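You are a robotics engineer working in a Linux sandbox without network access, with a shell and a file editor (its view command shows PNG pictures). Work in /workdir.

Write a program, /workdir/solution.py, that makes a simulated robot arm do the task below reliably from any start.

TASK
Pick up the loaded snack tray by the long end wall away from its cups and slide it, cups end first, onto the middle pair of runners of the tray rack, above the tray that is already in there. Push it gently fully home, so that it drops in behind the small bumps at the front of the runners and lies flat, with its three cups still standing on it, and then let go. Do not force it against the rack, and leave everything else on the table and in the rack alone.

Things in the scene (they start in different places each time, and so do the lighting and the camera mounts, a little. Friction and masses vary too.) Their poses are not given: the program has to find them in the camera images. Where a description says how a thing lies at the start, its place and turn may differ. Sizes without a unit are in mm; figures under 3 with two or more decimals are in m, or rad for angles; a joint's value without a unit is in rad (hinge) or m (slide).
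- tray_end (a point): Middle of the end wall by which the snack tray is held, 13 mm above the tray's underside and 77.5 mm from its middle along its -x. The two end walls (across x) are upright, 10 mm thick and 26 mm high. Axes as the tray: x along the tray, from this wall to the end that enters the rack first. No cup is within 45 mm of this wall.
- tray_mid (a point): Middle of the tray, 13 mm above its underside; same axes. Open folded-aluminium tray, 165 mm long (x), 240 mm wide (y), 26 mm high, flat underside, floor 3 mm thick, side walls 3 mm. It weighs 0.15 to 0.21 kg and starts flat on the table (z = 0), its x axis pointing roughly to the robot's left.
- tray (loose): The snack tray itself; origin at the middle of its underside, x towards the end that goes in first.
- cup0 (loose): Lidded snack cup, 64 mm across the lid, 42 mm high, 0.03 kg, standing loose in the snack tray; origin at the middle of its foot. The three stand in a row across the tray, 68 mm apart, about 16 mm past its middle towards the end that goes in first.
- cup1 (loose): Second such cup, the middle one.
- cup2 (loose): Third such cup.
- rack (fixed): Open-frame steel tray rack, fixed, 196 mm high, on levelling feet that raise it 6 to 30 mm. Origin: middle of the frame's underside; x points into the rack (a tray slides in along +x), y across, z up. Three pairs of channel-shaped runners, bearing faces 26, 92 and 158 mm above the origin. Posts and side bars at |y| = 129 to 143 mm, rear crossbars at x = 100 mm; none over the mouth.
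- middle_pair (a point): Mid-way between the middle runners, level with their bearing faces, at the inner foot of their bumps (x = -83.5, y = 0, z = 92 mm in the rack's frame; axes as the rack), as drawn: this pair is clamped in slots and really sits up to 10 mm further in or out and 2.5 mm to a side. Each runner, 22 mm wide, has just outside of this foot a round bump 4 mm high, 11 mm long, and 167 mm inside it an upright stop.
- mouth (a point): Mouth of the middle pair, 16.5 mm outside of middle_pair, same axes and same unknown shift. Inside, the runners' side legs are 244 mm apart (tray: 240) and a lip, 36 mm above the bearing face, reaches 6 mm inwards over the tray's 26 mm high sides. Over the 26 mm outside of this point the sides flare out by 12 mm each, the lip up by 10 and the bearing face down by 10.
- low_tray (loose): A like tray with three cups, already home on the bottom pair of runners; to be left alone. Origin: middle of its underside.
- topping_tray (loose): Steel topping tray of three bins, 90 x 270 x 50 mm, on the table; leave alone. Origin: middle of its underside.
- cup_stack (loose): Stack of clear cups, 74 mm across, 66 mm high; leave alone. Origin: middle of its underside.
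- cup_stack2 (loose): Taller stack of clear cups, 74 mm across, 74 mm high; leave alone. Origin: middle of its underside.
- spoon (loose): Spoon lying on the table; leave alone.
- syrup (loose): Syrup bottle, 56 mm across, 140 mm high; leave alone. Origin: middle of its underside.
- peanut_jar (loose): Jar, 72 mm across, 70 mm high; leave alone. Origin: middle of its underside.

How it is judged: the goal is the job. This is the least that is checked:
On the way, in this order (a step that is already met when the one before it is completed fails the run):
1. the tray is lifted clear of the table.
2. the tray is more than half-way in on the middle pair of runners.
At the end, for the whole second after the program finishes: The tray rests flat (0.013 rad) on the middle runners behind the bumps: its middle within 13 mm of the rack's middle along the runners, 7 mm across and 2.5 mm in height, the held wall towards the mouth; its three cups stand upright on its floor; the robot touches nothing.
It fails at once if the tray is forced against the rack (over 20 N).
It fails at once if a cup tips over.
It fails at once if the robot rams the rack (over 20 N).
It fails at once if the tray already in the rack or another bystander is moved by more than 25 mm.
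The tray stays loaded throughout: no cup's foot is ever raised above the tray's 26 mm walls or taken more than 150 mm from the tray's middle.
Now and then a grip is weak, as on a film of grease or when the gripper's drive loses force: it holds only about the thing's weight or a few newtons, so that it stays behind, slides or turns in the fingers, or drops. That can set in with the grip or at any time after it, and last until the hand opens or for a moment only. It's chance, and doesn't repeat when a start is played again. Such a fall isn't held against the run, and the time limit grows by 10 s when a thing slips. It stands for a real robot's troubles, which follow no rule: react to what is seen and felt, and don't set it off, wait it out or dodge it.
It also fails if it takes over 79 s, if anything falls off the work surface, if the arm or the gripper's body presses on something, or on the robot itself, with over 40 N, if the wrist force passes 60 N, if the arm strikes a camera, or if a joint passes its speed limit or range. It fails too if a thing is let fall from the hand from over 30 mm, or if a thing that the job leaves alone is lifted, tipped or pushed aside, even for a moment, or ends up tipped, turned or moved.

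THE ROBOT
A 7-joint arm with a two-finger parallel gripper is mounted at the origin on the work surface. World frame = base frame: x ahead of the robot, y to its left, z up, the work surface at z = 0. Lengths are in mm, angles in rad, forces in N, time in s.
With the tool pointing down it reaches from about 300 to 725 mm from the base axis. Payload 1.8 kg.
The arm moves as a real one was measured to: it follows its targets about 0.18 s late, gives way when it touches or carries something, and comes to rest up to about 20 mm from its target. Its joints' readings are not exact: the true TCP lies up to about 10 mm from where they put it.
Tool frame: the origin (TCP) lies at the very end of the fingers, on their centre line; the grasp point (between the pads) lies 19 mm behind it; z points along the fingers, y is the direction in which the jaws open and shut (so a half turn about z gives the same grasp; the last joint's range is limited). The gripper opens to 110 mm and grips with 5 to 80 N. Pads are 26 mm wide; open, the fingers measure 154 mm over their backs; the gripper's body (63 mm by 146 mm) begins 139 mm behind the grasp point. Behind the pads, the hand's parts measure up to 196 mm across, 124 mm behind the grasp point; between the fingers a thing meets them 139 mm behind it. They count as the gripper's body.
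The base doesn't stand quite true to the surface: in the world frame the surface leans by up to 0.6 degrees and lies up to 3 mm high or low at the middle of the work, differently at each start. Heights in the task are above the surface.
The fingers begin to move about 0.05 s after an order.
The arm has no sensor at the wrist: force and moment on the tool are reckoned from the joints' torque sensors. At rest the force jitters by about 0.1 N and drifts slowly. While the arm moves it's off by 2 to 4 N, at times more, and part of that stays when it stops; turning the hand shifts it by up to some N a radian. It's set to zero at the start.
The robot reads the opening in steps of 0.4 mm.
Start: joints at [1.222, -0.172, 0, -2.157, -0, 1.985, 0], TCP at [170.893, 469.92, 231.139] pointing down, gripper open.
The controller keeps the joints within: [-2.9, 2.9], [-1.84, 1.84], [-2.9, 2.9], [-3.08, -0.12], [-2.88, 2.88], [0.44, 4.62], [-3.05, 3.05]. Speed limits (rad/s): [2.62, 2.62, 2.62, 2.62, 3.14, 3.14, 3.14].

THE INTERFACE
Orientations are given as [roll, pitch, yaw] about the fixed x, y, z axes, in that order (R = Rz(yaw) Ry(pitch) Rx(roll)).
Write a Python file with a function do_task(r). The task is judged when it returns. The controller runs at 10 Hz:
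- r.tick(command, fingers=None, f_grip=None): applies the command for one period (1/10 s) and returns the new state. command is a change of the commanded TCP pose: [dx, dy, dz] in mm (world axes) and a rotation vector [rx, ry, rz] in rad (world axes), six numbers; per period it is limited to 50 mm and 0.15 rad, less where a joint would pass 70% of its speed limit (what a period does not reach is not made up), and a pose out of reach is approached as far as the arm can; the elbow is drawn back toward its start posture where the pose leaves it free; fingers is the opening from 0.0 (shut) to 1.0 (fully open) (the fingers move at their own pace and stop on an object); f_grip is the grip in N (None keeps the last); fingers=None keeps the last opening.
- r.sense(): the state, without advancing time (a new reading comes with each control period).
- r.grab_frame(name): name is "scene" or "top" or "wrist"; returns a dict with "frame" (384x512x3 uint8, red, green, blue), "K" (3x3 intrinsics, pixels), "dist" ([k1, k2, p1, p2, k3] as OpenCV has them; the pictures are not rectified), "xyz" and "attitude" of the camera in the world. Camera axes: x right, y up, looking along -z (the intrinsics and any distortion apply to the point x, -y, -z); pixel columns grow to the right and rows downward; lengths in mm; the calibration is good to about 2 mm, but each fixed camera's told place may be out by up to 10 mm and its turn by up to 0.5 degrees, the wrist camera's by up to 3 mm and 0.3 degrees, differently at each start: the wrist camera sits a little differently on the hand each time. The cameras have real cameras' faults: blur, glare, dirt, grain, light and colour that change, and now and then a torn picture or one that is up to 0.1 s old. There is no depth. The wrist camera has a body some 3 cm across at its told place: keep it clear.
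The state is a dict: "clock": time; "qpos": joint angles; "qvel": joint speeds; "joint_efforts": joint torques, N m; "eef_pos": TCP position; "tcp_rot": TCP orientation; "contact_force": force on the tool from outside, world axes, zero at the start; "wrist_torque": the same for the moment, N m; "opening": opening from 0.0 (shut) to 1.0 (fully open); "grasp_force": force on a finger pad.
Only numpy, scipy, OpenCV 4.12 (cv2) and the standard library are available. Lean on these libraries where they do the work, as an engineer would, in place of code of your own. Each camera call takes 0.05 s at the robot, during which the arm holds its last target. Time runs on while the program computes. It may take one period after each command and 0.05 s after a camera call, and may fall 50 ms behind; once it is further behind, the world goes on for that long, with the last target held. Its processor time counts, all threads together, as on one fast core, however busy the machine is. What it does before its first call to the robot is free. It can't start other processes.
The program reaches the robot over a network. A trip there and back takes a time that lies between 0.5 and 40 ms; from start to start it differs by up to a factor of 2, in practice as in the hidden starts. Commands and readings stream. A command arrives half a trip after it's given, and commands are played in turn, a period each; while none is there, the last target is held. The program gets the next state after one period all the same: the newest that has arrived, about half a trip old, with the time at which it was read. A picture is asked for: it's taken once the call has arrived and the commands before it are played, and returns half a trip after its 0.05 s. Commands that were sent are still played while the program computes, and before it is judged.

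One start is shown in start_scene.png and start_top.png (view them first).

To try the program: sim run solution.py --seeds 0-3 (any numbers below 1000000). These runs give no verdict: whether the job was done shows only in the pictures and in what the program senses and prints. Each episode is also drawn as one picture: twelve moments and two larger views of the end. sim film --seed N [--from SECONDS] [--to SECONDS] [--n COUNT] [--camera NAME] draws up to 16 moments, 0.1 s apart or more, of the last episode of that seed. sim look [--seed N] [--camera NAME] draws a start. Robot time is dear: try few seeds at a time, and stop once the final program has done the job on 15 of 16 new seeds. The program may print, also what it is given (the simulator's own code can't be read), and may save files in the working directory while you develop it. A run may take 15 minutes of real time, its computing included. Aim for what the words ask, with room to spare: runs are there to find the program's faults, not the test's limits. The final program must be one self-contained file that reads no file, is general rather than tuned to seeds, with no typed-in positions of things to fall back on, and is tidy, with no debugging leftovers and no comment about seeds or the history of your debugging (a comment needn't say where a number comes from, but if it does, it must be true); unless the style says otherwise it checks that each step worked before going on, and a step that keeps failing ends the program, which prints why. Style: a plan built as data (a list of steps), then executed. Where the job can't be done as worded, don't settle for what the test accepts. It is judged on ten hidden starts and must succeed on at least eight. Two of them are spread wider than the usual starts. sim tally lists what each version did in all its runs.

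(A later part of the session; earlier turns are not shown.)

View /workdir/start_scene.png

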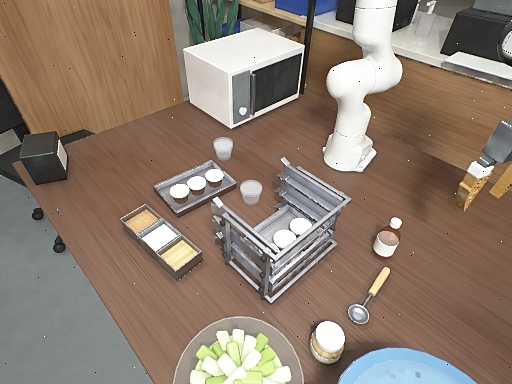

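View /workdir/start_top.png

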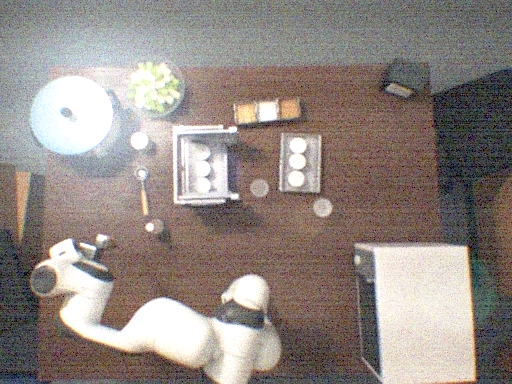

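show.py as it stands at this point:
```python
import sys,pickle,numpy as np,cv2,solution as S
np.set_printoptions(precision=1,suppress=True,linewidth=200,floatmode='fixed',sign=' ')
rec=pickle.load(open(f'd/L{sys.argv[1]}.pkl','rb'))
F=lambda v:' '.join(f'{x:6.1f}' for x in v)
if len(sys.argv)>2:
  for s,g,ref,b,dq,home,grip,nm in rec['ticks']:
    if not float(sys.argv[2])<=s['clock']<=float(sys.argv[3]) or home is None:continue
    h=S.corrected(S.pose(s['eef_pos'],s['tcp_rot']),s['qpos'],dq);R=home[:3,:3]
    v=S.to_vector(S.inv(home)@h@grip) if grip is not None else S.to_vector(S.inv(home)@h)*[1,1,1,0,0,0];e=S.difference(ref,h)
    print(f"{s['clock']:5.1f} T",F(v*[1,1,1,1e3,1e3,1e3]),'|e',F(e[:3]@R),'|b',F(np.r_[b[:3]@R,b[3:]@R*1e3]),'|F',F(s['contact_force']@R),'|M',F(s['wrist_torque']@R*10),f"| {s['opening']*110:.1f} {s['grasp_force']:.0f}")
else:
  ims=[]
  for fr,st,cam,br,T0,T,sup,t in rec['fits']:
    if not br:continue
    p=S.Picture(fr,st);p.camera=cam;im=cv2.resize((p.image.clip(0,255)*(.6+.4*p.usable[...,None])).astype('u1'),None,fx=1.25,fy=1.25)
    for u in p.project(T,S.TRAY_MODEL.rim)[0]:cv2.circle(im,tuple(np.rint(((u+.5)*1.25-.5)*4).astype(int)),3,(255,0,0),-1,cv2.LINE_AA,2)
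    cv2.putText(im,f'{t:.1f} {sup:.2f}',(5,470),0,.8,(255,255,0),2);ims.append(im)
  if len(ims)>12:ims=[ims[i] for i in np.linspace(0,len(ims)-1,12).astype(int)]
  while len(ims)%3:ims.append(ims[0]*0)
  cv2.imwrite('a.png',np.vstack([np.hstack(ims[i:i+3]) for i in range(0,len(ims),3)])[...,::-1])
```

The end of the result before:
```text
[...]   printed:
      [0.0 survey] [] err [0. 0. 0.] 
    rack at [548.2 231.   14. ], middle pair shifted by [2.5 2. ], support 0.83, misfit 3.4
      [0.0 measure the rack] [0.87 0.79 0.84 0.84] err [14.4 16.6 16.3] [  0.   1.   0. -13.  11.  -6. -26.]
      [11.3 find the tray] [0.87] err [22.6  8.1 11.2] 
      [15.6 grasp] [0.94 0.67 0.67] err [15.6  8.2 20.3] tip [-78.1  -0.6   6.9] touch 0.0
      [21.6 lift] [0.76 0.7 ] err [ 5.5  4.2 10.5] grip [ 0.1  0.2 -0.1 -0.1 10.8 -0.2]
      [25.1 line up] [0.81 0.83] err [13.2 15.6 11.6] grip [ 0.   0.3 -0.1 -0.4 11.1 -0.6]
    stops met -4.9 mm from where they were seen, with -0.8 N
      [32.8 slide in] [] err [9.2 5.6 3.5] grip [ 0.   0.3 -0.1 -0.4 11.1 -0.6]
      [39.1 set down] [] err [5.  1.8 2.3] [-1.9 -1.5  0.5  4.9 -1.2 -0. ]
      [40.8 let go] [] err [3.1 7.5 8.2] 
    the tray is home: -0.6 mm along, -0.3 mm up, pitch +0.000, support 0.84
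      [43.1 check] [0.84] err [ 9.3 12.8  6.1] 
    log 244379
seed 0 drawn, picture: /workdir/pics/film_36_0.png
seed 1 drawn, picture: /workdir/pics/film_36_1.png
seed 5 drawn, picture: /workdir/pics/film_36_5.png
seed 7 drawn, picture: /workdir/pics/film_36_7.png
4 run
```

```bash
cd /workdir; python3 show.py 278800; python3 show.py 244379 27 40.8 | cut -c1-175
```

View /workdir/a.png

```text
 27.0 T -534.8   81.8   11.8   -4.8    5.8  -89.6 |e    4.6    5.5   -4.6 |b   -2.1   -0.8   22.5  -12.8   47.3  -32.7 |F   -3.1    0.4   -2.9 |M    0.9    6.0   -1.2 | 7.4 70
 27.1 T -520.8   78.4   17.5   -6.7    5.5  -85.0 |e    1.7    5.9  -10.3 |b   -0.7    0.9   21.1  -11.2   45.0  -32.6 |F   -2.6   -0.4   -0.5 |M   -0.9    4.5   -1.4 | 7.4 70
 27.2 T -504.9   78.8   18.5   -1.1   -0.1  -81.0 |e   -2.9    2.3  -11.0 |b   -0.2    2.6   18.0   -9.1   42.9  -32.8 |F   -3.1    0.4   -1.1 |M    0.6    5.3   -1.6 | 7.4 70
 27.3 T -490.2   80.7   14.3    6.6   -6.3  -78.1 |e   -6.0   -2.8   -6.4 |b   -1.0    3.3   14.7   -8.6   42.5  -33.3 |F   -0.3   -0.0   -1.6 |M    0.1    2.2   -0.3 | 7.4 70
 27.4 T -478.8   81.4    6.7   11.8   -8.4  -76.0 |e   -5.7   -6.8    1.4 |b   -2.8    2.5   12.7  -10.4   44.1  -33.6 |F   -1.8    1.4   -2.5 |M    1.8    4.0   -0.7 | 7.4 70
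 27.5 T -470.4   78.9   -0.6   12.6   -6.3  -73.9 |e   -2.2   -7.8    8.5 |b   -4.5    0.4   13.2  -13.7   46.3  -33.6 |F   -2.6    1.4   -3.3 |M    1.7    5.3   -0.8 | 7.4 70
 27.6 T -462.5   73.0   -3.8    9.8   -2.4  -71.1 |e    1.9   -5.5   11.3 |b   -5.2   -1.9   15.7  -17.3   48.0  -33.2 |F   -2.7    1.5   -3.5 |M    1.8    5.3   -0.8 | 7.4 70
 27.7 T -452.9   64.7   -1.2    4.7    0.8  -67.1 |e    4.4   -0.6    8.4 |b   -4.6   -3.6   19.1  -20.1   48.5  -32.5 |F   -3.2    0.6   -3.5 |M    1.0    5.9   -1.2 | 7.4 70
 27.8 T -441.3   54.9    5.6   -5.1    5.8  -62.0 |e    4.9    5.8    1.2 |b   -3.3   -3.8   21.6  -21.4   48.0  -32.0 |F   -3.0    0.7   -2.7 |M    1.2    5.6   -1.0 | 7.4 70
 27.9 T -427.3   47.2   13.0  -13.7   10.2  -56.6 |e    3.1   10.1   -6.6 |b   -1.8   -2.0   22.0  -19.8   45.9  -31.9 |F   -2.2   -0.7   -2.3 |M   -0.4    4.8   -1.0 | 7.4 70
 28.0 T -411.6   44.5   17.3  -15.2   10.8  -51.9 |e   -0.4    9.4  -11.0 |b   -0.9    1.0   20.0  -15.7   42.5  -32.4 |F   -1.7    0.4   -0.7 |M    0.3    3.4   -0.6 | 7.4 70
 28.1 T -396.2   47.4   16.3   -6.9    6.7  -48.5 |e   -3.7    3.1   -9.7 |b   -1.0    3.8   16.7  -11.1   38.8  -33.3 |F   -1.7    0.0   -0.8 |M   -0.1    3.4   -1.1 | 7.4 70
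 28.2 T -382.6   53.2   10.8    8.1   -1.0  -46.4 |e   -5.2   -6.1   -3.7 |b   -2.1    4.7   13.8   -9.0   36.5  -34.2 |F   -1.7    0.8   -2.0 |M    1.1    3.8   -0.7 | 7.4 70
 28.3 T -371.7   57.5    4.1   22.5   -8.6  -45.2 |e   -4.1  -13.8    3.5 |b   -3.7    2.9   12.7  -11.3   36.7  -34.6 |F   -2.3    1.2   -2.6 |M    1.3    4.3   -0.8 | 7.4 70
 28.4 T -363.1   55.7    0.5   24.5   -9.8  -43.8 |e   -1.0  -15.6    7.2 |b   -4.9   -1.3   13.8  -17.9   39.2  -34.3 |F   -3.2    2.0   -4.0 |M    2.9    6.3   -0.9 | 7.4 70
 28.5 T -354.8   47.0    1.0   13.8   -4.6  -41.2 |e    2.2  -10.3    6.3 |b   -5.2   -5.9   15.9  -25.1   42.0  -33.5 |F   -1.7    1.6   -2.3 |M    1.6    4.3   -0.1 | 7.4 70
 28.6 T -344.1   36.1    2.9   -0.4    2.5  -36.9 |e    2.7   -2.6    3.8 |b   -4.5   -9.0   17.8  -29.2   43.3  -32.4 |F   -2.1    0.4   -2.5 |M    0.5    4.7   -0.6 | 7.4 70
 28.7 T -330.1   27.5    6.0   -8.0    6.3  -31.2 |e   -0.3    3.0    0.4 |b   -3.7   -9.8   19.0  -29.0   42.4  -31.6 |F   -1.9    1.2   -3.1 |M    1.8    4.5   -0.3 | 7.4 70
 28.8 T -316.0   20.8    8.9  -12.9    7.8  -25.3 |e   -3.8    6.9   -2.7 |b   -3.8   -8.9   19.1  -26.5   40.3  -31.6 |F   -1.5   -0.2   -1.8 |M    0.4    3.2   -1.1 | 7.4 70
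 28.9 T -304.8   16.2   10.4  -15.3    8.1  -20.5 |e   -4.7    8.7   -4.2 |b   -5.0   -6.8   18.3  -22.7   37.8  -32.5 |F   -2.0    0.2   -1.4 |M    0.4    3.4   -1.4 | 7.4 70
 29.0 T -297.9   14.4    9.9  -14.2    7.4  -18.3 |e   -1.7    7.6   -3.7 |b   -6.4   -4.2   17.0  -18.1   35.2  -33.8 |F   -1.4   -0.4   -2.8 |M    0.2    3.7   -1.0 | 7.4 70
 29.1 T -293.4   15.5    7.8   -9.6    5.7  -18.1 |e    3.3    3.7   -1.5 |b   -6.9   -1.9   15.9  -13.8   32.8  -35.0 |F   -1.9   -0.7   -2.3 |M   -0.3    4.1   -1.3 | 7.4 70
 29.2 T -288.6   17.2    5.1   -3.5    3.5  -18.8 |e    7.6   -0.8    1.3 |b   -5.9   -0.8   15.5  -10.9   31.0  -35.4 |F   -3.1    1.3   -2.5 |M    1.9    5.8   -0.9 | 7.4 70
 29.3 T -281.1   17.2    3.3    1.2    1.9  -18.3 |e    8.6   -3.4    3.3 |b   -3.6   -1.1   15.9   -9.8   29.9  -34.8 |F   -3.9    0.6   -2.2 |M    1.0    6.4   -1.5 | 7.4 70
 29.4 T -269.8   14.3    3.0    2.3    1.2  -15.5 |e    5.2   -2.7    3.5 |b   -1.1   -2.1   16.8  -10.1   29.2  -33.7 |F   -2.9    0.2   -3.0 |M    0.5    6.1   -1.1 | 7.4 70
 29.5 T -255.6   10.1    3.7    1.2    0.7  -10.4 |e   -1.6   -0.4    2.9 |b    0.5   -2.9   17.9  -10.8   28.8  -32.6 |F   -2.0    0.5   -1.7 |M    0.0    3.8   -0.6 | 7.4 70
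 29.6 T -242.2    6.3    5.1   -1.1    0.8   -4.6 |e   -8.2    1.7    1.5 |b    0.0   -3.0   18.7  -11.1   28.5  -32.5 |F   -1.6    1.3   -2.3 |M    1.2    3.6   -0.6 | 7.4 70
 29.7 T -233.8    3.9    6.6   -3.7    1.7   -0.4 |e  -10.5    2.6   -0.2 |b   -2.4   -2.5   19.2  -10.8   28.3  -33.5 |F   -1.1    0.8   -2.4 |M    1.1    2.8   -0.7 | 7.4 70
 29.8 T -231.6    3.1    7.7   -5.1    2.3    0.9 |e   -7.3    1.8   -1.3 |b   -5.6   -1.7   19.1   -9.7   27.7  -35.2 |F   -1.3    0.9   -2.1 |M    1.2    3.1   -0.7 | 7.4 70
 29.9 T -233.7    3.7    7.7   -4.2    2.8   -2.7 |e   -0.5   -0.5   -1.4 |b   -7.8   -1.2   18.7   -8.1   27.0  -36.9 |F   -1.3    0.5   -1.9 |M    0.4    3.2   -0.6 | 7.4 70
 30.0 T -236.5    4.8    7.5   -1.8    3.1   -7.7 |e    6.3   -3.2   -1.2 |b   -7.9   -1.4   18.3   -6.9   26.1  -37.0 |F   -1.5    0.6   -1.9 |M    0.6    3.9   -0.3 | 7.4 70
 30.1 T -236.6    5.5    7.3   -0.0    2.9   -7.9 |e    9.4   -4.8   -1.0 |b   -6.0   -2.3   17.9   -6.3   25.2  -35.4 |F   -1.6    1.2   -1.4 |M    1.4    3.9    0.2 | 7.4 70
 30.2 T -232.2    4.9    7.3    0.4    2.8   -3.7 |e    7.3   -4.6   -1.0 |b   -3.2   -3.8   17.6   -6.3   24.3  -33.3 |F   -2.5    0.7   -2.3 |M    0.9    5.1   -0.6 | 7.4 70
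 30.3 T -224.2    3.4    7.3    0.5    2.8    2.0 |e    0.7   -3.1   -1.0 |b   -1.0   -5.1   17.3   -6.5   23.5  -32.4 |F   -2.4    1.1   -2.5 |M    1.3    4.8   -0.7 | 7.4 70
 30.4 T -216.0    2.0    7.2    0.6    2.7    6.5 |e   -7.0   -1.5   -0.9 |b   -0.8   -6.1   17.0   -6.6   22.7  -33.0 |F   -0.6    0.2   -1.8 |M   -0.2    2.1   -0.6 | 7.4 70
 30.5 T -211.7    1.2    7.2    0.6    2.7    8.0 |e  -11.3   -0.5   -0.9 |b   -2.9   -6.5   16.8   -6.8   21.9  -35.0 |F    0.3    0.3   -2.4 |M    0.5    1.1   -0.2 | 7.4 70
 30.6 T -214.0    1.2    7.2    0.6    3.5    4.1 |e   -9.1   -0.9   -1.0 |b   -6.3   -6.7   16.5   -7.0   21.0  -37.4 |F    0.6    0.9   -2.3 |M    1.0    0.6   -0.0 | 7.4 70
 30.7 T -221.7    1.5    7.3    0.5    5.8   -8.6 |e   -1.3   -2.1   -1.3 |b   -9.0   -6.9   16.2   -7.2   20.0  -38.6 |F    0.4    0.8   -2.4 |M    1.2    1.4    0.5 | 7.4 70
 30.8 T -230.2    1.6    7.3    0.2    8.2  -22.5 |e    7.2   -3.3   -1.5 |b   -9.0   -6.9   16.2   -7.2   20.0  -38.6 |F   -2.8    0.2   -2.5 |M    0.6    5.2   -1.0 | 7.4 70
 30.9 T -235.2    1.3    7.2    0.1    9.4  -30.5 |e   12.1   -3.7   -1.4 |b   -9.0   -6.9   16.2   -7.2   20.0  -38.6 |F   -2.0    0.4   -2.9 |M    0.8    4.9   -0.7 | 7.4 70
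 31.0 T -236.3    1.0    6.9    0.3    9.6  -32.1 |e   13.2   -3.5   -1.1 |b   -9.0   -6.9   16.2   -7.2   20.0  -38.6 |F   -1.5    0.2   -2.6 |M    0.4    3.7   -0.6 | 7.4 70
 31.1 T -236.0    0.9    6.6    0.6    9.4  -31.7 |e   12.9   -3.4   -0.9 |b   -9.0   -6.9   16.2   -7.2   20.0  -38.6 |F   -1.6    0.0   -2.7 |M    0.4    3.9   -0.9 | 7.4 70
 31.6 T -235.3    0.8    6.5    0.2    9.7  -30.7 |e   12.2   -3.1   -0.8 |b   -5.3   -7.9   15.9   -7.3   17.2  -29.5 |F   -1.8    0.2   -2.3 |M    0.5    3.8   -0.8 | 7.4 70
 31.6 T -233.6    0.8    6.5    0.2    9.7  -25.7 |e   10.4   -2.7   -0.8 |b   -1.7   -8.8   15.7   -7.5   14.4  -20.4 |F   -3.5    0.1   -1.9 |M    0.1    6.2   -1.1 | 7.4 70
 31.8 T -226.1    0.3    6.5    0.2    9.7   -9.3 |e    2.9   -0.9   -0.8 |b    1.5   -9.6   15.5   -7.7   11.5  -12.8 |F   -2.3    1.3   -2.6 |M    1.8    4.5   -0.4 | 7.4 70
 31.9 T -217.5   -0.5    6.5    0.1    9.6    5.6 |e   -5.6    0.9   -0.8 |b    2.3   -9.9   15.2   -7.8    8.7  -10.1 |F   -1.1    0.9   -2.1 |M    1.1    2.7   -0.3 | 7.4 70
 31.9 T -212.6   -1.0    6.6   -0.1    8.1   12.4 |e  -10.5    1.9   -0.7 |b    0.7   -9.6   15.0   -7.9    5.8  -11.8 |F   -1.5    0.5   -2.0 |M    0.4    3.0   -1.0 | 7.4 70
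 32.0 T -213.5   -1.1    6.6   -0.3    5.9    7.8 |e   -9.5    1.7   -0.5 |b   -2.5   -9.0   14.8   -7.8    3.4  -15.5 |F   -0.5    0.4   -1.0 |M   -0.1    1.3   -0.5 | 7.4 70
 32.1 T -219.6   -0.4    6.4   -0.0    4.6   -1.5 |e   -3.4    0.3   -0.3 |b   -5.3   -8.5   14.6   -7.7    1.7  -17.8 |F   -0.6   -0.3   -2.1 |M   -0.6    2.2   -0.8 | 7.4 70
 32.2 T -227.8    1.0    6.1    0.5    4.1   -9.4 |e    4.8   -1.8    0.1 |b   -6.3   -8.4   14.5   -7.7    0.3  -17.4 |F   -0.9    1.2   -2.0 |M    1.4    3.0    0.2 | 7.4 70
 32.4 T -233.5    2.2    5.8    0.9    4.1  -11.7 |e   10.5   -3.1    0.4 |b   -4.9   -9.0   14.6   -7.9   -1.0  -14.6 |F   -1.8    1.3   -2.4 |M    1.9    4.5    0.3 | 7.4 70
 32.5 T -233.5    2.2    5.8    0.7    3.5   -8.7 |e   10.5   -2.9    0.5 |b   -1.7   -9.9   14.7   -8.1   -2.2  -11.1 |F   -1.2    0.7   -2.8 |M    1.2    3.8    0.0 | 7.4 70
 32.5 T -228.9    1.4    6.0   -0.1    2.2   -1.9 |e    5.9   -1.5    0.3 |b    1.4  -10.8   14.8   -8.3   -3.2   -8.5 |F   -2.0    1.3   -2.6 |M    1.9    4.7   -0.1 | 7.4 70
 32.6 T -221.5    0.2    6.6   -1.0   -0.0    8.9 |e   -1.5    0.5   -0.1 |b    3.2  -11.2   14.9   -8.3   -3.9   -7.9 |F   -2.3   -0.1   -2.0 |M   -0.0    4.5   -1.3 | 7.4 70
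 32.8 T -215.3   -0.6    7.0   -1.5   -2.0   17.4 |e   -7.7    2.0   -0.3 |b    2.7  -11.1   14.9   -8.0   -3.9  -10.5 |F   -2.1    0.1   -2.3 |M    0.1    4.1   -1.3 | 7.4 70
 32.9 T -213.8   -0.7    7.1   -1.3   -2.7   19.2 |e   -9.2    2.2   -0.3 |b    0.4  -10.5   14.8   -7.5   -3.3  -15.8 |F   -2.1    0.1   -2.5 |M    0.4    4.4   -1.2 | 7.4 70
 33.0 T -215.9   -0.3    6.9   -0.5   -2.3   15.7 |e   -7.1    1.5   -0.3 |b   -2.3   -9.8   14.7   -7.2   -2.4  -21.5 |F   -1.8   -0.1   -2.4 |M    0.0    4.2   -0.9 | 7.4 70
 33.0 T -218.4    0.1    6.8    0.2   -1.7   11.6 |e    3.8    0.8   -0.2 |b   -4.5   -9.4   14.6   -7.0   -1.8  -26.2 |F   -1.4    0.7   -2.9 |M    0.8    3.8   -0.5 | 7.4 70
 33.1 T -220.3    0.2    6.8    0.4   -1.1    7.5 |e    7.3    0.3   -0.2 |b   -3.3   -9.1   14.5   -7.1   -1.3  -29.7 |F   -2.1    0.7   -2.6 |M    1.0    4.8   -0.6 | 7.4 70
 33.2 T -219.6   -0.2    6.8    0.5   -1.1    3.4 |e    9.1    0.5   -0.2 |b   -1.1   -9.0   14.5   -7.2   -0.9  -32.0 |F   -2.8   -0.4   -1.7 |M   -0.5    5.5   -1.1 | 7.4 70
 33.4 T -214.5   -1.5    6.8    0.6   -1.1    0.5 |e    7.2    1.6   -0.2 |b    1.6   -8.9   14.4   -7.3   -0.6  -33.0 |F   -3.1    0.0   -1.3 |M   -0.5    5.4   -1.2 | 7.4 70
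 33.5 T -205.7   -3.3    6.8    0.7   -1.6    1.1 |e    1.6    3.4   -0.2 |b    3.8   -8.4   14.4   -7.5   -0.2  -33.1 |F   -2.1    0.3   -2.5 |M    0.7    4.6   -0.7 | 7.4 70
 33.5 T -196.3   -4.8    6.8    0.8   -2.3    3.9 |e   -4.6    5.1   -0.1 |b    4.3   -7.4   14.3   -7.7    0.2  -33.5 |F   -2.4   -0.4   -3.0 |M   -0.0    4.9   -1.6 | 7.4 70
 33.6 T -189.8   -5.1    6.4    1.9   -2.8    6.6 |e   -7.9    5.6    0.4 |b    2.9   -5.9   14.3   -8.0    0.9  -34.6 |F   -1.2    0.4   -2.1 |M    0.0    3.0   -0.9 | 7.4 70
 33.8 T -188.1   -4.0    5.3    4.5   -3.2    7.1 |e   -6.4    4.6    1.5 |b    0.5   -4.2   14.4   -8.6    1.7  -36.6 |F   -2.4    0.4   -1.8 |M    0.1    4.6   -1.1 | 7.4 70
 33.9 T -189.4   -2.2    3.9    7.7   -3.3    4.6 |e   -1.9    2.6    2.9 |b   -1.4   -2.8   14.9   -9.9    2.7  -38.7 |F   -2.3    0.1   -1.6 |M   -0.3    4.2   -1.1 | 7.4 70
 34.0 T -191.1   -0.3    3.2   10.0   -2.9    1.2 |e    3.0    0.5    3.5 |b   -2.0   -2.0   15.7  -12.2    3.7  -40.1 |F   -2.6   -0.1   -2.2 |M   -0.5    5.0   -1.1 | 7.4 70
 34.0 T -191.1    0.9    3.8   10.1   -2.6   -1.7 |e    6.2   -1.0    2.9 |b   -1.1   -1.9   16.8  -15.2    4.5  -40.4 |F   -2.5   -0.0   -2.3 |M   -0.1    5.2   -1.0 | 7.4 70
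 34.1 T -188.7    1.3    5.7    8.1   -1.8   -3.6 |e    6.9   -1.5    1.0 |b    0.7   -2.2   17.6  -18.2    5.3  -39.9 |F   -2.6    0.5   -1.4 |M   -0.0    5.0   -0.7 | 7.4 70
 34.2 T -182.8    0.9    7.9    5.1   -1.0   -3.1 |e    4.3   -1.1   -1.4 |b    2.8   -2.6   17.9  -20.7    5.8  -38.8 |F   -3.7    1.2   -2.5 |M    0.7    7.7   -0.6 | 7.4 70
 34.4 T -174.6    0.8    9.2    3.9   -0.9   -0.2 |e   -0.7   -0.8   -2.6 |b    4.1   -3.0   17.5  -22.2    6.1  -37.9 |F   -2.9    0.2   -3.5 |M   -1.1    9.0   -1.0 | 7.4 70
 34.5 T -166.7    1.6    8.5    6.1   -1.5    2.8 |e   -5.4   -1.3   -1.8 |b    3.9   -3.2   16.7  -23.4    6.4  -37.8 |F   -1.9   -0.5   -3.5 |M   -2.1    6.1   -1.2 | 7.4 70
 34.5 T -161.9    2.4    7.3    8.9   -2.0    2.2 |e   -7.0   -2.1   -0.6 |b    2.3   -3.6   16.2  -25.2    6.9  -38.7 |F   -2.3   -1.0   -2.7 |M   -4.1    5.3   -2.7 | 7.4 70
 34.6 T -161.0    2.4    7.0    9.6   -2.0   -0.4 |e   -4.6   -2.4   -0.3 |b    0.1   -4.2   16.0  -27.9    7.5  -39.3 |F   -2.5   -0.2   -2.6 |M   -2.3    5.2   -2.1 | 7.4 70
 34.8 T -161.2    2.3    6.9    9.4   -1.9   -1.7 |e   -0.9   -2.4   -0.2 |b   -1.2   -5.0   15.9  -30.8    8.1  -39.2 |F   -2.3    0.4   -2.5 |M   -0.7    4.8   -1.5 | 7.4 70
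 34.9 T -161.2    2.0    6.8    8.1   -1.8   -1.6 |e    2.9   -2.0   -0.1 |b   -1.5   -5.7   15.9  -33.6    8.6  -38.7 |F   -2.6    1.1   -2.2 |M    0.9    5.1   -0.7 | 7.4 70
 35.0 T -159.8    1.5    6.5    6.7   -1.6   -1.0 |e    5.7   -1.6    0.2 |b   -0.6   -6.3   15.8  -36.0    9.2  -38.2 |F   -3.6    1.1   -3.1 |M    1.6    7.0   -1.1 | 7.4 70
 35.0 T -155.1    0.8    6.1    5.0   -1.3   -0.9 |e    5.4   -0.9    0.5 |b    1.1   -6.8   15.9  -38.0    9.7  -37.9 |F   -4.0    0.2   -2.7 |M    0.4    7.4   -1.7 | 7.4 70
 35.1 T -147.0    0.3    5.8    3.9   -1.2   -0.8 |e    2.1   -0.3    0.8 |b    2.7   -7.0   16.0  -39.5   10.0  -37.6 |F   -3.5    0.7   -2.1 |M    0.8    6.3   -1.2 | 7.4 70
 35.2 T -137.1    0.1    6.0    3.4   -1.6   -0.1 |e   -3.0   -0.0    0.7 |b    3.4   -7.1   16.3  -40.7   10.4  -37.4 |F   -1.8    0.4   -2.2 |M    0.2    3.9   -0.8 | 7.4 70
 35.4 T -128.5    0.3    6.4    3.3   -1.8    1.1 |e   -6.8   -0.2    0.2 |b    2.5   -7.1   16.5  -41.7   10.9  -37.3 |F   -1.7    0.4   -1.2 |M    0.1    3.3   -1.2 | 7.4 70
 35.5 T -123.5    0.8    7.0    2.9   -1.6    2.1 |e   -6.9   -0.6   -0.4 |b    0.4   -7.2   16.5  -42.7   11.4  -37.7 |F   -2.2    0.2   -2.0 |M    0.1    4.0   -1.4 | 7.4 70
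 35.5 T -122.4    1.2    7.5    2.1   -1.4    1.7 |e   -3.2   -1.0   -0.9 |b   -1.6   -7.4   16.4  -43.6   11.9  -38.3 |F   -2.3   -0.0   -2.2 |M    0.2    4.5   -1.3 | 7.4 70
 35.6 T -122.4    1.1    7.6    1.1   -1.3    0.2 |e    1.6   -1.1   -1.0 |b   -2.6   -7.7   16.2  -44.2   12.3  -38.8 |F   -2.5    0.1   -2.1 |M    0.2    5.0   -1.2 | 7.4 70
 35.8 T -121.6    0.8    7.2    0.3   -1.2   -2.7 |e    5.5   -1.0   -0.7 |b   -2.1   -8.0   15.9  -44.5   12.7  -38.9 |F   -3.1    0.8   -2.2 |M    0.8    6.0   -1.0 | 7.4 70
 35.9 T -117.5    0.6    6.8    0.2   -1.2   -5.0 |e    6.2   -0.9   -0.3 |b   -0.5   -8.3   15.7  -44.6   13.3  -38.1 |F   -3.8    0.9   -2.4 |M    1.2    6.8   -1.1 | 7.4 70
 36.0 T -109.4    0.5    6.6    0.7   -1.3   -5.5 |e    3.0   -0.9   -0.1 |b    1.4   -8.6   15.6  -44.7   14.3  -36.6 |F   -2.4    0.6   -3.0 |M    1.1    5.4   -0.7 | 7.4 70
 36.0 T  -98.8    0.5    6.6    1.0   -1.3   -3.4 |e   -2.9   -0.7   -0.1 |b    2.3   -8.8   15.6  -44.9   15.6  -34.9 |F   -1.9    1.1   -2.1 |M    1.2    4.3   -0.5 | 7.4 70
 36.1 T  -89.1    0.8    6.4    1.1    0.7    0.3 |e   -7.7   -0.7   -0.1 |b    1.4   -9.0   15.5  -45.2   17.2  -33.9 |F   -1.7   -0.0   -1.8 |M   -0.2    3.2   -1.3 | 7.4 70
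 36.2 T  -83.4    1.1    6.2    1.1    3.9    3.1 |e   -8.7   -0.8   -0.2 |b   -0.9   -9.3   15.5  -45.5   18.5  -34.0 |F   -1.7    0.4   -2.2 |M    0.5    3.4   -1.2 | 7.4 70
 36.4 T  -82.2    1.1    5.9    1.1    6.9    3.3 |e   -5.1   -0.8   -0.2 |b   -3.5   -9.5   15.4  -45.9   19.2  -34.9 |F   -1.4    0.7   -2.2 |M    0.6    3.2   -0.8 | 7.4 70
 36.5 T  -83.0    0.9    5.8    0.9    8.9    1.4 |e    0.5   -0.8   -0.2 |b   -5.0   -9.8   15.4  -46.2   19.3  -35.9 |F   -2.1    1.0   -1.9 |M    0.9    4.0   -0.5 | 7.4 70
 36.5 T  -82.9    0.5    5.7    0.7    9.6   -1.8 |e    5.3   -0.7   -0.3 |b   -4.9  -10.0   15.3  -46.5   19.1  -36.3 |F   -2.5    0.8   -2.2 |M    0.9    4.9   -0.7 | 7.4 70
 36.6 T  -80.4    0.3    5.7    0.4   10.3   -4.6 |e    7.6   -0.6   -0.3 |b   -3.3  -10.2   15.2  -46.7   19.1  -35.8 |F   -3.5    1.0   -2.5 |M    1.1    6.1   -0.8 | 7.4 70
 36.8 T  -74.0    0.4    5.6    0.2   11.7   -5.1 |e    5.9   -0.8   -0.4 |b   -1.0  -10.4   15.1  -46.8   19.1  -34.4 |F   -3.0    0.2   -2.3 |M    0.2    5.6   -1.1 | 7.4 70
 36.9 T  -64.4    1.0    5.4    0.1   13.7   -2.8 |e    1.1   -1.2   -0.4 |b    0.7  -10.6   15.0  -46.8   19.1  -32.9 |F   -3.0    1.5   -3.0 |M    2.2    5.4   -0.9 | 7.4 70
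 37.0 T  -54.0    2.0    5.3   -0.2   15.5    1.0 |e   -4.5   -1.9   -0.4 |b    1.1  -11.0   14.9  -46.8   18.7  -32.0 |F   -1.6    0.7   -2.1 |M    0.8    3.1   -0.8 | 7.4 70
 37.0 T  -46.2    2.3    5.3   -1.7   16.5    2.9 |e   -7.5   -2.0   -0.6 |b   -0.3  -11.6   14.8  -46.8   18.2  -32.3 |F   -1.8    0.2   -2.3 |M   -0.5    3.3   -1.5 | 7.4 70
 37.1 T  -43.0    2.2    5.3   -2.5   16.9    2.6 |e   -5.9   -2.1   -0.7 |b   -2.5  -12.2   14.6  -46.3   17.7  -33.2 |F   -1.6   -1.4   -2.8 |M   -1.7    3.4   -2.2 | 7.4 70
 37.2 T  -43.1    2.2    5.3   -2.5   17.1    1.6 |e   -1.0   -2.0   -0.7 |b   -4.3  -12.8   14.4  -45.5   17.4  -34.0 |F   -2.6   -0.8   -2.9 |M   -0.4    4.8   -1.7 | 7.4 70
 37.4 T  -43.4    2.0    5.3   -2.6   17.8    0.0 |e    4.1   -2.0   -0.7 |b   -4.6  -13.4   14.2  -44.8   17.3  -34.5 |F   -2.9   -0.7   -2.5 |M   -0.6    5.2   -1.6 | 7.4 70
 37.5 T  -42.2    1.9    5.1   -2.8   19.4   -2.2 |e    7.7   -2.1   -0.8 |b   -3.4  -14.0   14.0  -44.0   17.3  -34.5 |F   -3.1    0.1   -1.9 |M   -0.2    5.1   -1.1 | 7.4 70
 37.5 T  -37.5    2.1    5.1   -3.6   21.7   -3.1 |e    7.8   -2.3   -0.9 |b   -1.1  -14.7   13.7  -43.1   17.2  -33.8 |F   -2.7   -1.5   -3.1 |M   -3.6    5.4   -0.9 | 7.4 70
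 37.6 T  -29.4    2.0    5.3   -5.2   23.1   -2.1 |e    3.8   -2.2   -1.3 |b    1.3  -15.4   13.5  -42.0   16.7  -32.9 |F   -2.8   -0.5   -3.4 |M   -0.8    5.3   -1.2 | 7.4 70
 37.8 T  -19.9    2.1    5.2   -6.1   22.9    0.5 |e   -2.2   -2.1   -1.2 |b    2.4  -16.0   13.1  -40.5   15.7  -32.3 |F   -1.3    0.6   -3.0 |M    1.7    2.8   -0.5 | 7.4 70
 37.9 T  -12.5    2.0    4.7   -6.1   22.4    2.9 |e   -6.5   -1.8   -0.6 |b    1.7  -16.7   12.7  -38.7   14.9  -32.5 |F   -1.5    1.5   -2.7 |M    2.2    2.9   -0.7 | 7.4 70
 38.0 T   -9.7    1.5    3.7   -5.3   22.1    5.0 |e   -6.7   -1.2    0.4 |b   -0.2  -17.2   12.6  -36.9   14.1  -33.4 |F   -1.0    0.3   -3.0 |M    0.9    2.4   -0.8 | 7.4 70
 38.0 T  -10.7    0.3    2.7   -4.4   22.2    2.9 |e   -3.3   -0.1    1.4 |b   -2.2  -17.6   12.7  -35.3   13.5  -34.9 |F   -1.3    0.6   -2.4 |M    1.0    2.5   -0.6 | 7.4 70
 38.1 T  -13.5   -1.3    2.3   -4.3   22.7   -2.1 |e    1.4    1.1    1.8 |b   -3.3  -17.6   13.1  -34.0   12.8  -35.8 |F   -0.8    0.8   -2.1 |M    1.1    2.2   -0.0 | 7.4 70
 38.2 T  -15.4   -2.2    2.2   -4.6   23.2   -5.3 |e    5.1    1.8    1.8 |b   -2.8  -17.3   13.7  -32.7   12.0  -35.2 |F   -1.1    3.0   -1.9 |M    9.0    1.4    1.6 | 7.4 70
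 38.4 T  -14.8   -2.0    2.2   -4.5   23.2   -4.3 |e    6.0    1.7    1.8 |b   -1.3  -16.7   14.2  -31.3   11.1  -33.6 |F   -1.7    2.2   -1.8 |M    5.5    4.0    1.0 | 7.4 70
 38.5 T  -12.3   -1.7    2.5   -5.2   23.1    0.1 |e    4.8    1.7    1.5 |b    0.5  -16.2   14.8  -29.9   10.1  -32.3 |F   -2.8    1.9   -2.1 |M    4.5    5.2   -0.9 | 7.4 70
 38.5 T   -7.9   -1.3    3.1   -6.5   22.8    4.5 |e    1.6    1.6    1.0 |b    1.9  -15.7   15.2  -28.3    9.2  -32.4 |F   -2.4    1.4   -2.6 |M    3.8    4.5   -0.9 | 7.4 70
 38.6 T   -3.3   -1.2    3.7   -8.0   22.5    6.5 |e   -1.8    1.6    0.4 |b    2.4  -15.2   15.5  -26.4    8.3  -33.7 |F   -1.4    0.1   -2.5 |M    2.4    3.1   -1.2 | 7.4 70
 38.8 T   -0.2   -1.2    4.2   -8.7   22.4    5.8 |e   -3.7    1.6   -0.1 |b    1.9  -14.8   15.7  -24.0    7.6  -35.7 |F   -1.8   -0.2   -1.6 |M    0.9    3.1   -1.4 | 7.4 70
 38.9 T    0.3   -1.3    4.6   -8.3   22.5    3.8 |e   -3.0    1.6   -0.5 |b    0.8  -14.3   15.6  -21.4    6.9  -37.5 |F   -2.1   -0.2   -1.1 |M   -0.1    2.8   -1.4 | 7.4 70
 39.0 T   -1.0   -1.5    4.9   -7.1   23.1    1.5 |e   -0.5    1.5   -0.8 |b   -0.1  -13.8   15.5  -19.0    6.1  -38.7 |F   -0.8   -0.2   -2.1 |M    0.1    2.2   -0.7 | 7.4 70
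 39.0 T   -3.0   -1.6    4.9   -5.5   23.9   -1.7 |e    2.7    1.5   -0.9 |b   -0.3  -13.3   15.2  -16.8    5.2  -39.1 |F   -1.3   -0.3   -2.5 |M    0.5    2.8   -0.4 | 7.4 70
 39.1 T   -3.9   -1.5    4.6   -4.0   24.4   -3.1 |e    4.8    1.2   -0.7 |b   -0.3  -12.9   14.9  -15.2    4.0  -38.6 |F   -1.8   -0.7   -2.0 |M   -0.5    3.5   -1.1 | 7.4 70
 39.2 T   -2.9   -1.4    4.3   -3.5   24.4   -1.4 |e    5.0    1.2   -0.3 |b   -0.3  -12.5   14.7  -14.0    2.7  -37.7 |F   -2.2   -0.5   -1.8 |M   -0.6    3.7   -1.1 | 7.4 70
 39.4 T   -0.4   -0.9    3.9   -2.9   24.0    2.4 |e    3.7    1.0    0.1 |b   -0.3  -12.2   14.7  -12.9    1.4  -37.3 |F   -2.1    0.3   -2.6 |M    0.7    3.8   -0.8 | 7.4 70
 39.5 T    1.6   -0.3    3.5   -2.0   23.4    3.6 |e    1.5    0.5    0.4 |b   -0.3  -11.9   14.7  -12.1    0.2  -38.0 |F   -4.5   -0.5   -2.2 |M   -1.5   15.5   -2.0 | 7.4 70
 39.5 T    1.2   -0.6    3.5   -1.4   21.7    0.3 |e    1.6    0.5    0.1 |b   -0.3  -11.7   14.8  -11.5   -0.9  -39.1 |F   -1.6    0.4   -2.2 |M    0.5    3.3   -0.6 | 7.4 70
 39.6 T    1.1   -0.9    3.6   -0.7   18.9   -3.9 |e    1.3    0.3   -0.4 |b   -0.3  -11.6   14.8  -11.0   -2.0  -39.2 |F   -1.7    1.0   -1.6 |M    0.9    3.3   -0.6 | 7.4 70
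 39.8 T    0.0   -1.3    3.5    0.2   16.5   -9.1 |e    1.7    0.2   -1.0 |b   -0.3  -11.5   14.7  -10.8   -2.7  -38.1 |F   -2.1    1.0   -1.4 |M    2.0    3.4    0.0 | 7.4 70
 39.9 T   -0.9   -1.5    3.0    1.7   15.1  -13.1 |e    1.9   -0.1   -1.2 |b   -0.3  -11.4   14.4  -10.9   -3.5  -35.4 |F   -1.4    2.1   -1.4 |M    4.5    2.5    1.8 | 7.4 70
 40.0 T   -1.3   -1.2    2.0    4.0   13.6  -14.3 |e    1.6   -0.7   -1.1 |b   -0.3  -11.5   14.0  -11.4   -4.6  -31.4 |F   -1.3    1.8   -0.8 |M    3.0    2.1    1.0 | 7.4 70
 40.0 T   -1.6   -0.7    0.9    6.7   11.1  -12.9 |e    1.2   -1.3   -0.7 |b   -0.3  -11.7   13.7  -12.5   -6.1  -27.1 |F   -0.9    0.3   -0.5 |M   -1.5    1.6   -0.1 | 7.4 70
 40.1 T   -1.5   -0.2    0.8    8.1    6.9   -8.8 |e    0.6   -1.7   -1.1 |b   -0.3  -12.1   13.5  -14.5   -7.6  -23.2 |F   -0.6    0.0   -0.6 |M   -1.3    0.9    0.0 | 7.4 70
 40.2 T   -1.8    0.1    1.1    8.7    3.2   -4.6 |e    0.3   -1.8   -1.7 |b   -0.3  -12.6   13.2  -16.9   -8.6  -20.6 |F   -0.6   -0.0   -0.9 |M   -1.0    0.9    0.1 | 7.4 70
 40.4 T   -2.2    0.3    1.3    9.1    0.6   -1.6 |e    0.4   -1.8   -2.2 |b   -0.3  -13.1   12.7  -19.5   -9.0  -19.2 |F   -0.3    0.2   -1.0 |M   -0.7   -0.2    0.4 | 7.4 70
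 40.5 T   -2.4    0.4    1.3    9.3   -0.4   -0.4 |e    0.5   -1.8   -2.3 |b   -0.3  -13.7   12.0  -22.2   -9.0  -18.7 |F   -0.1    0.4   -1.0 |M   -0.5   -0.4    0.6 | 7.4 70
 40.5 T   -2.4    0.2    1.2    8.8   -0.5   -0.4 |e    0.5   -1.6   -2.2 |b   -0.3  -14.2   11.3  -25.0   -8.9  -18.6 |F   -0.3    0.5   -1.0 |M    0.1    0.2    0.4 | 7.4 70
 40.6 T   -2.3   -0.7    0.9    6.7   -0.8   -0.4 |e    0.3   -0.8   -1.8 |b   -0.3  -14.7   10.7  -27.7   -8.8  -18.5 |F   -0.3    0.5   -0.7 |M    0.0   -0.1    0.5 | 7.4 70
 40.8 T   -1.9   -1.5    0.5    4.9   -1.2   -0.0 |e   -0.0    0.0   -1.4 |b   -0.3  -14.9   10.1  -29.7   -8.6  -18.4 |F   -0.5    0.9   -0.5 |M    1.8    0.0   -0.4 | 7.4 70
```

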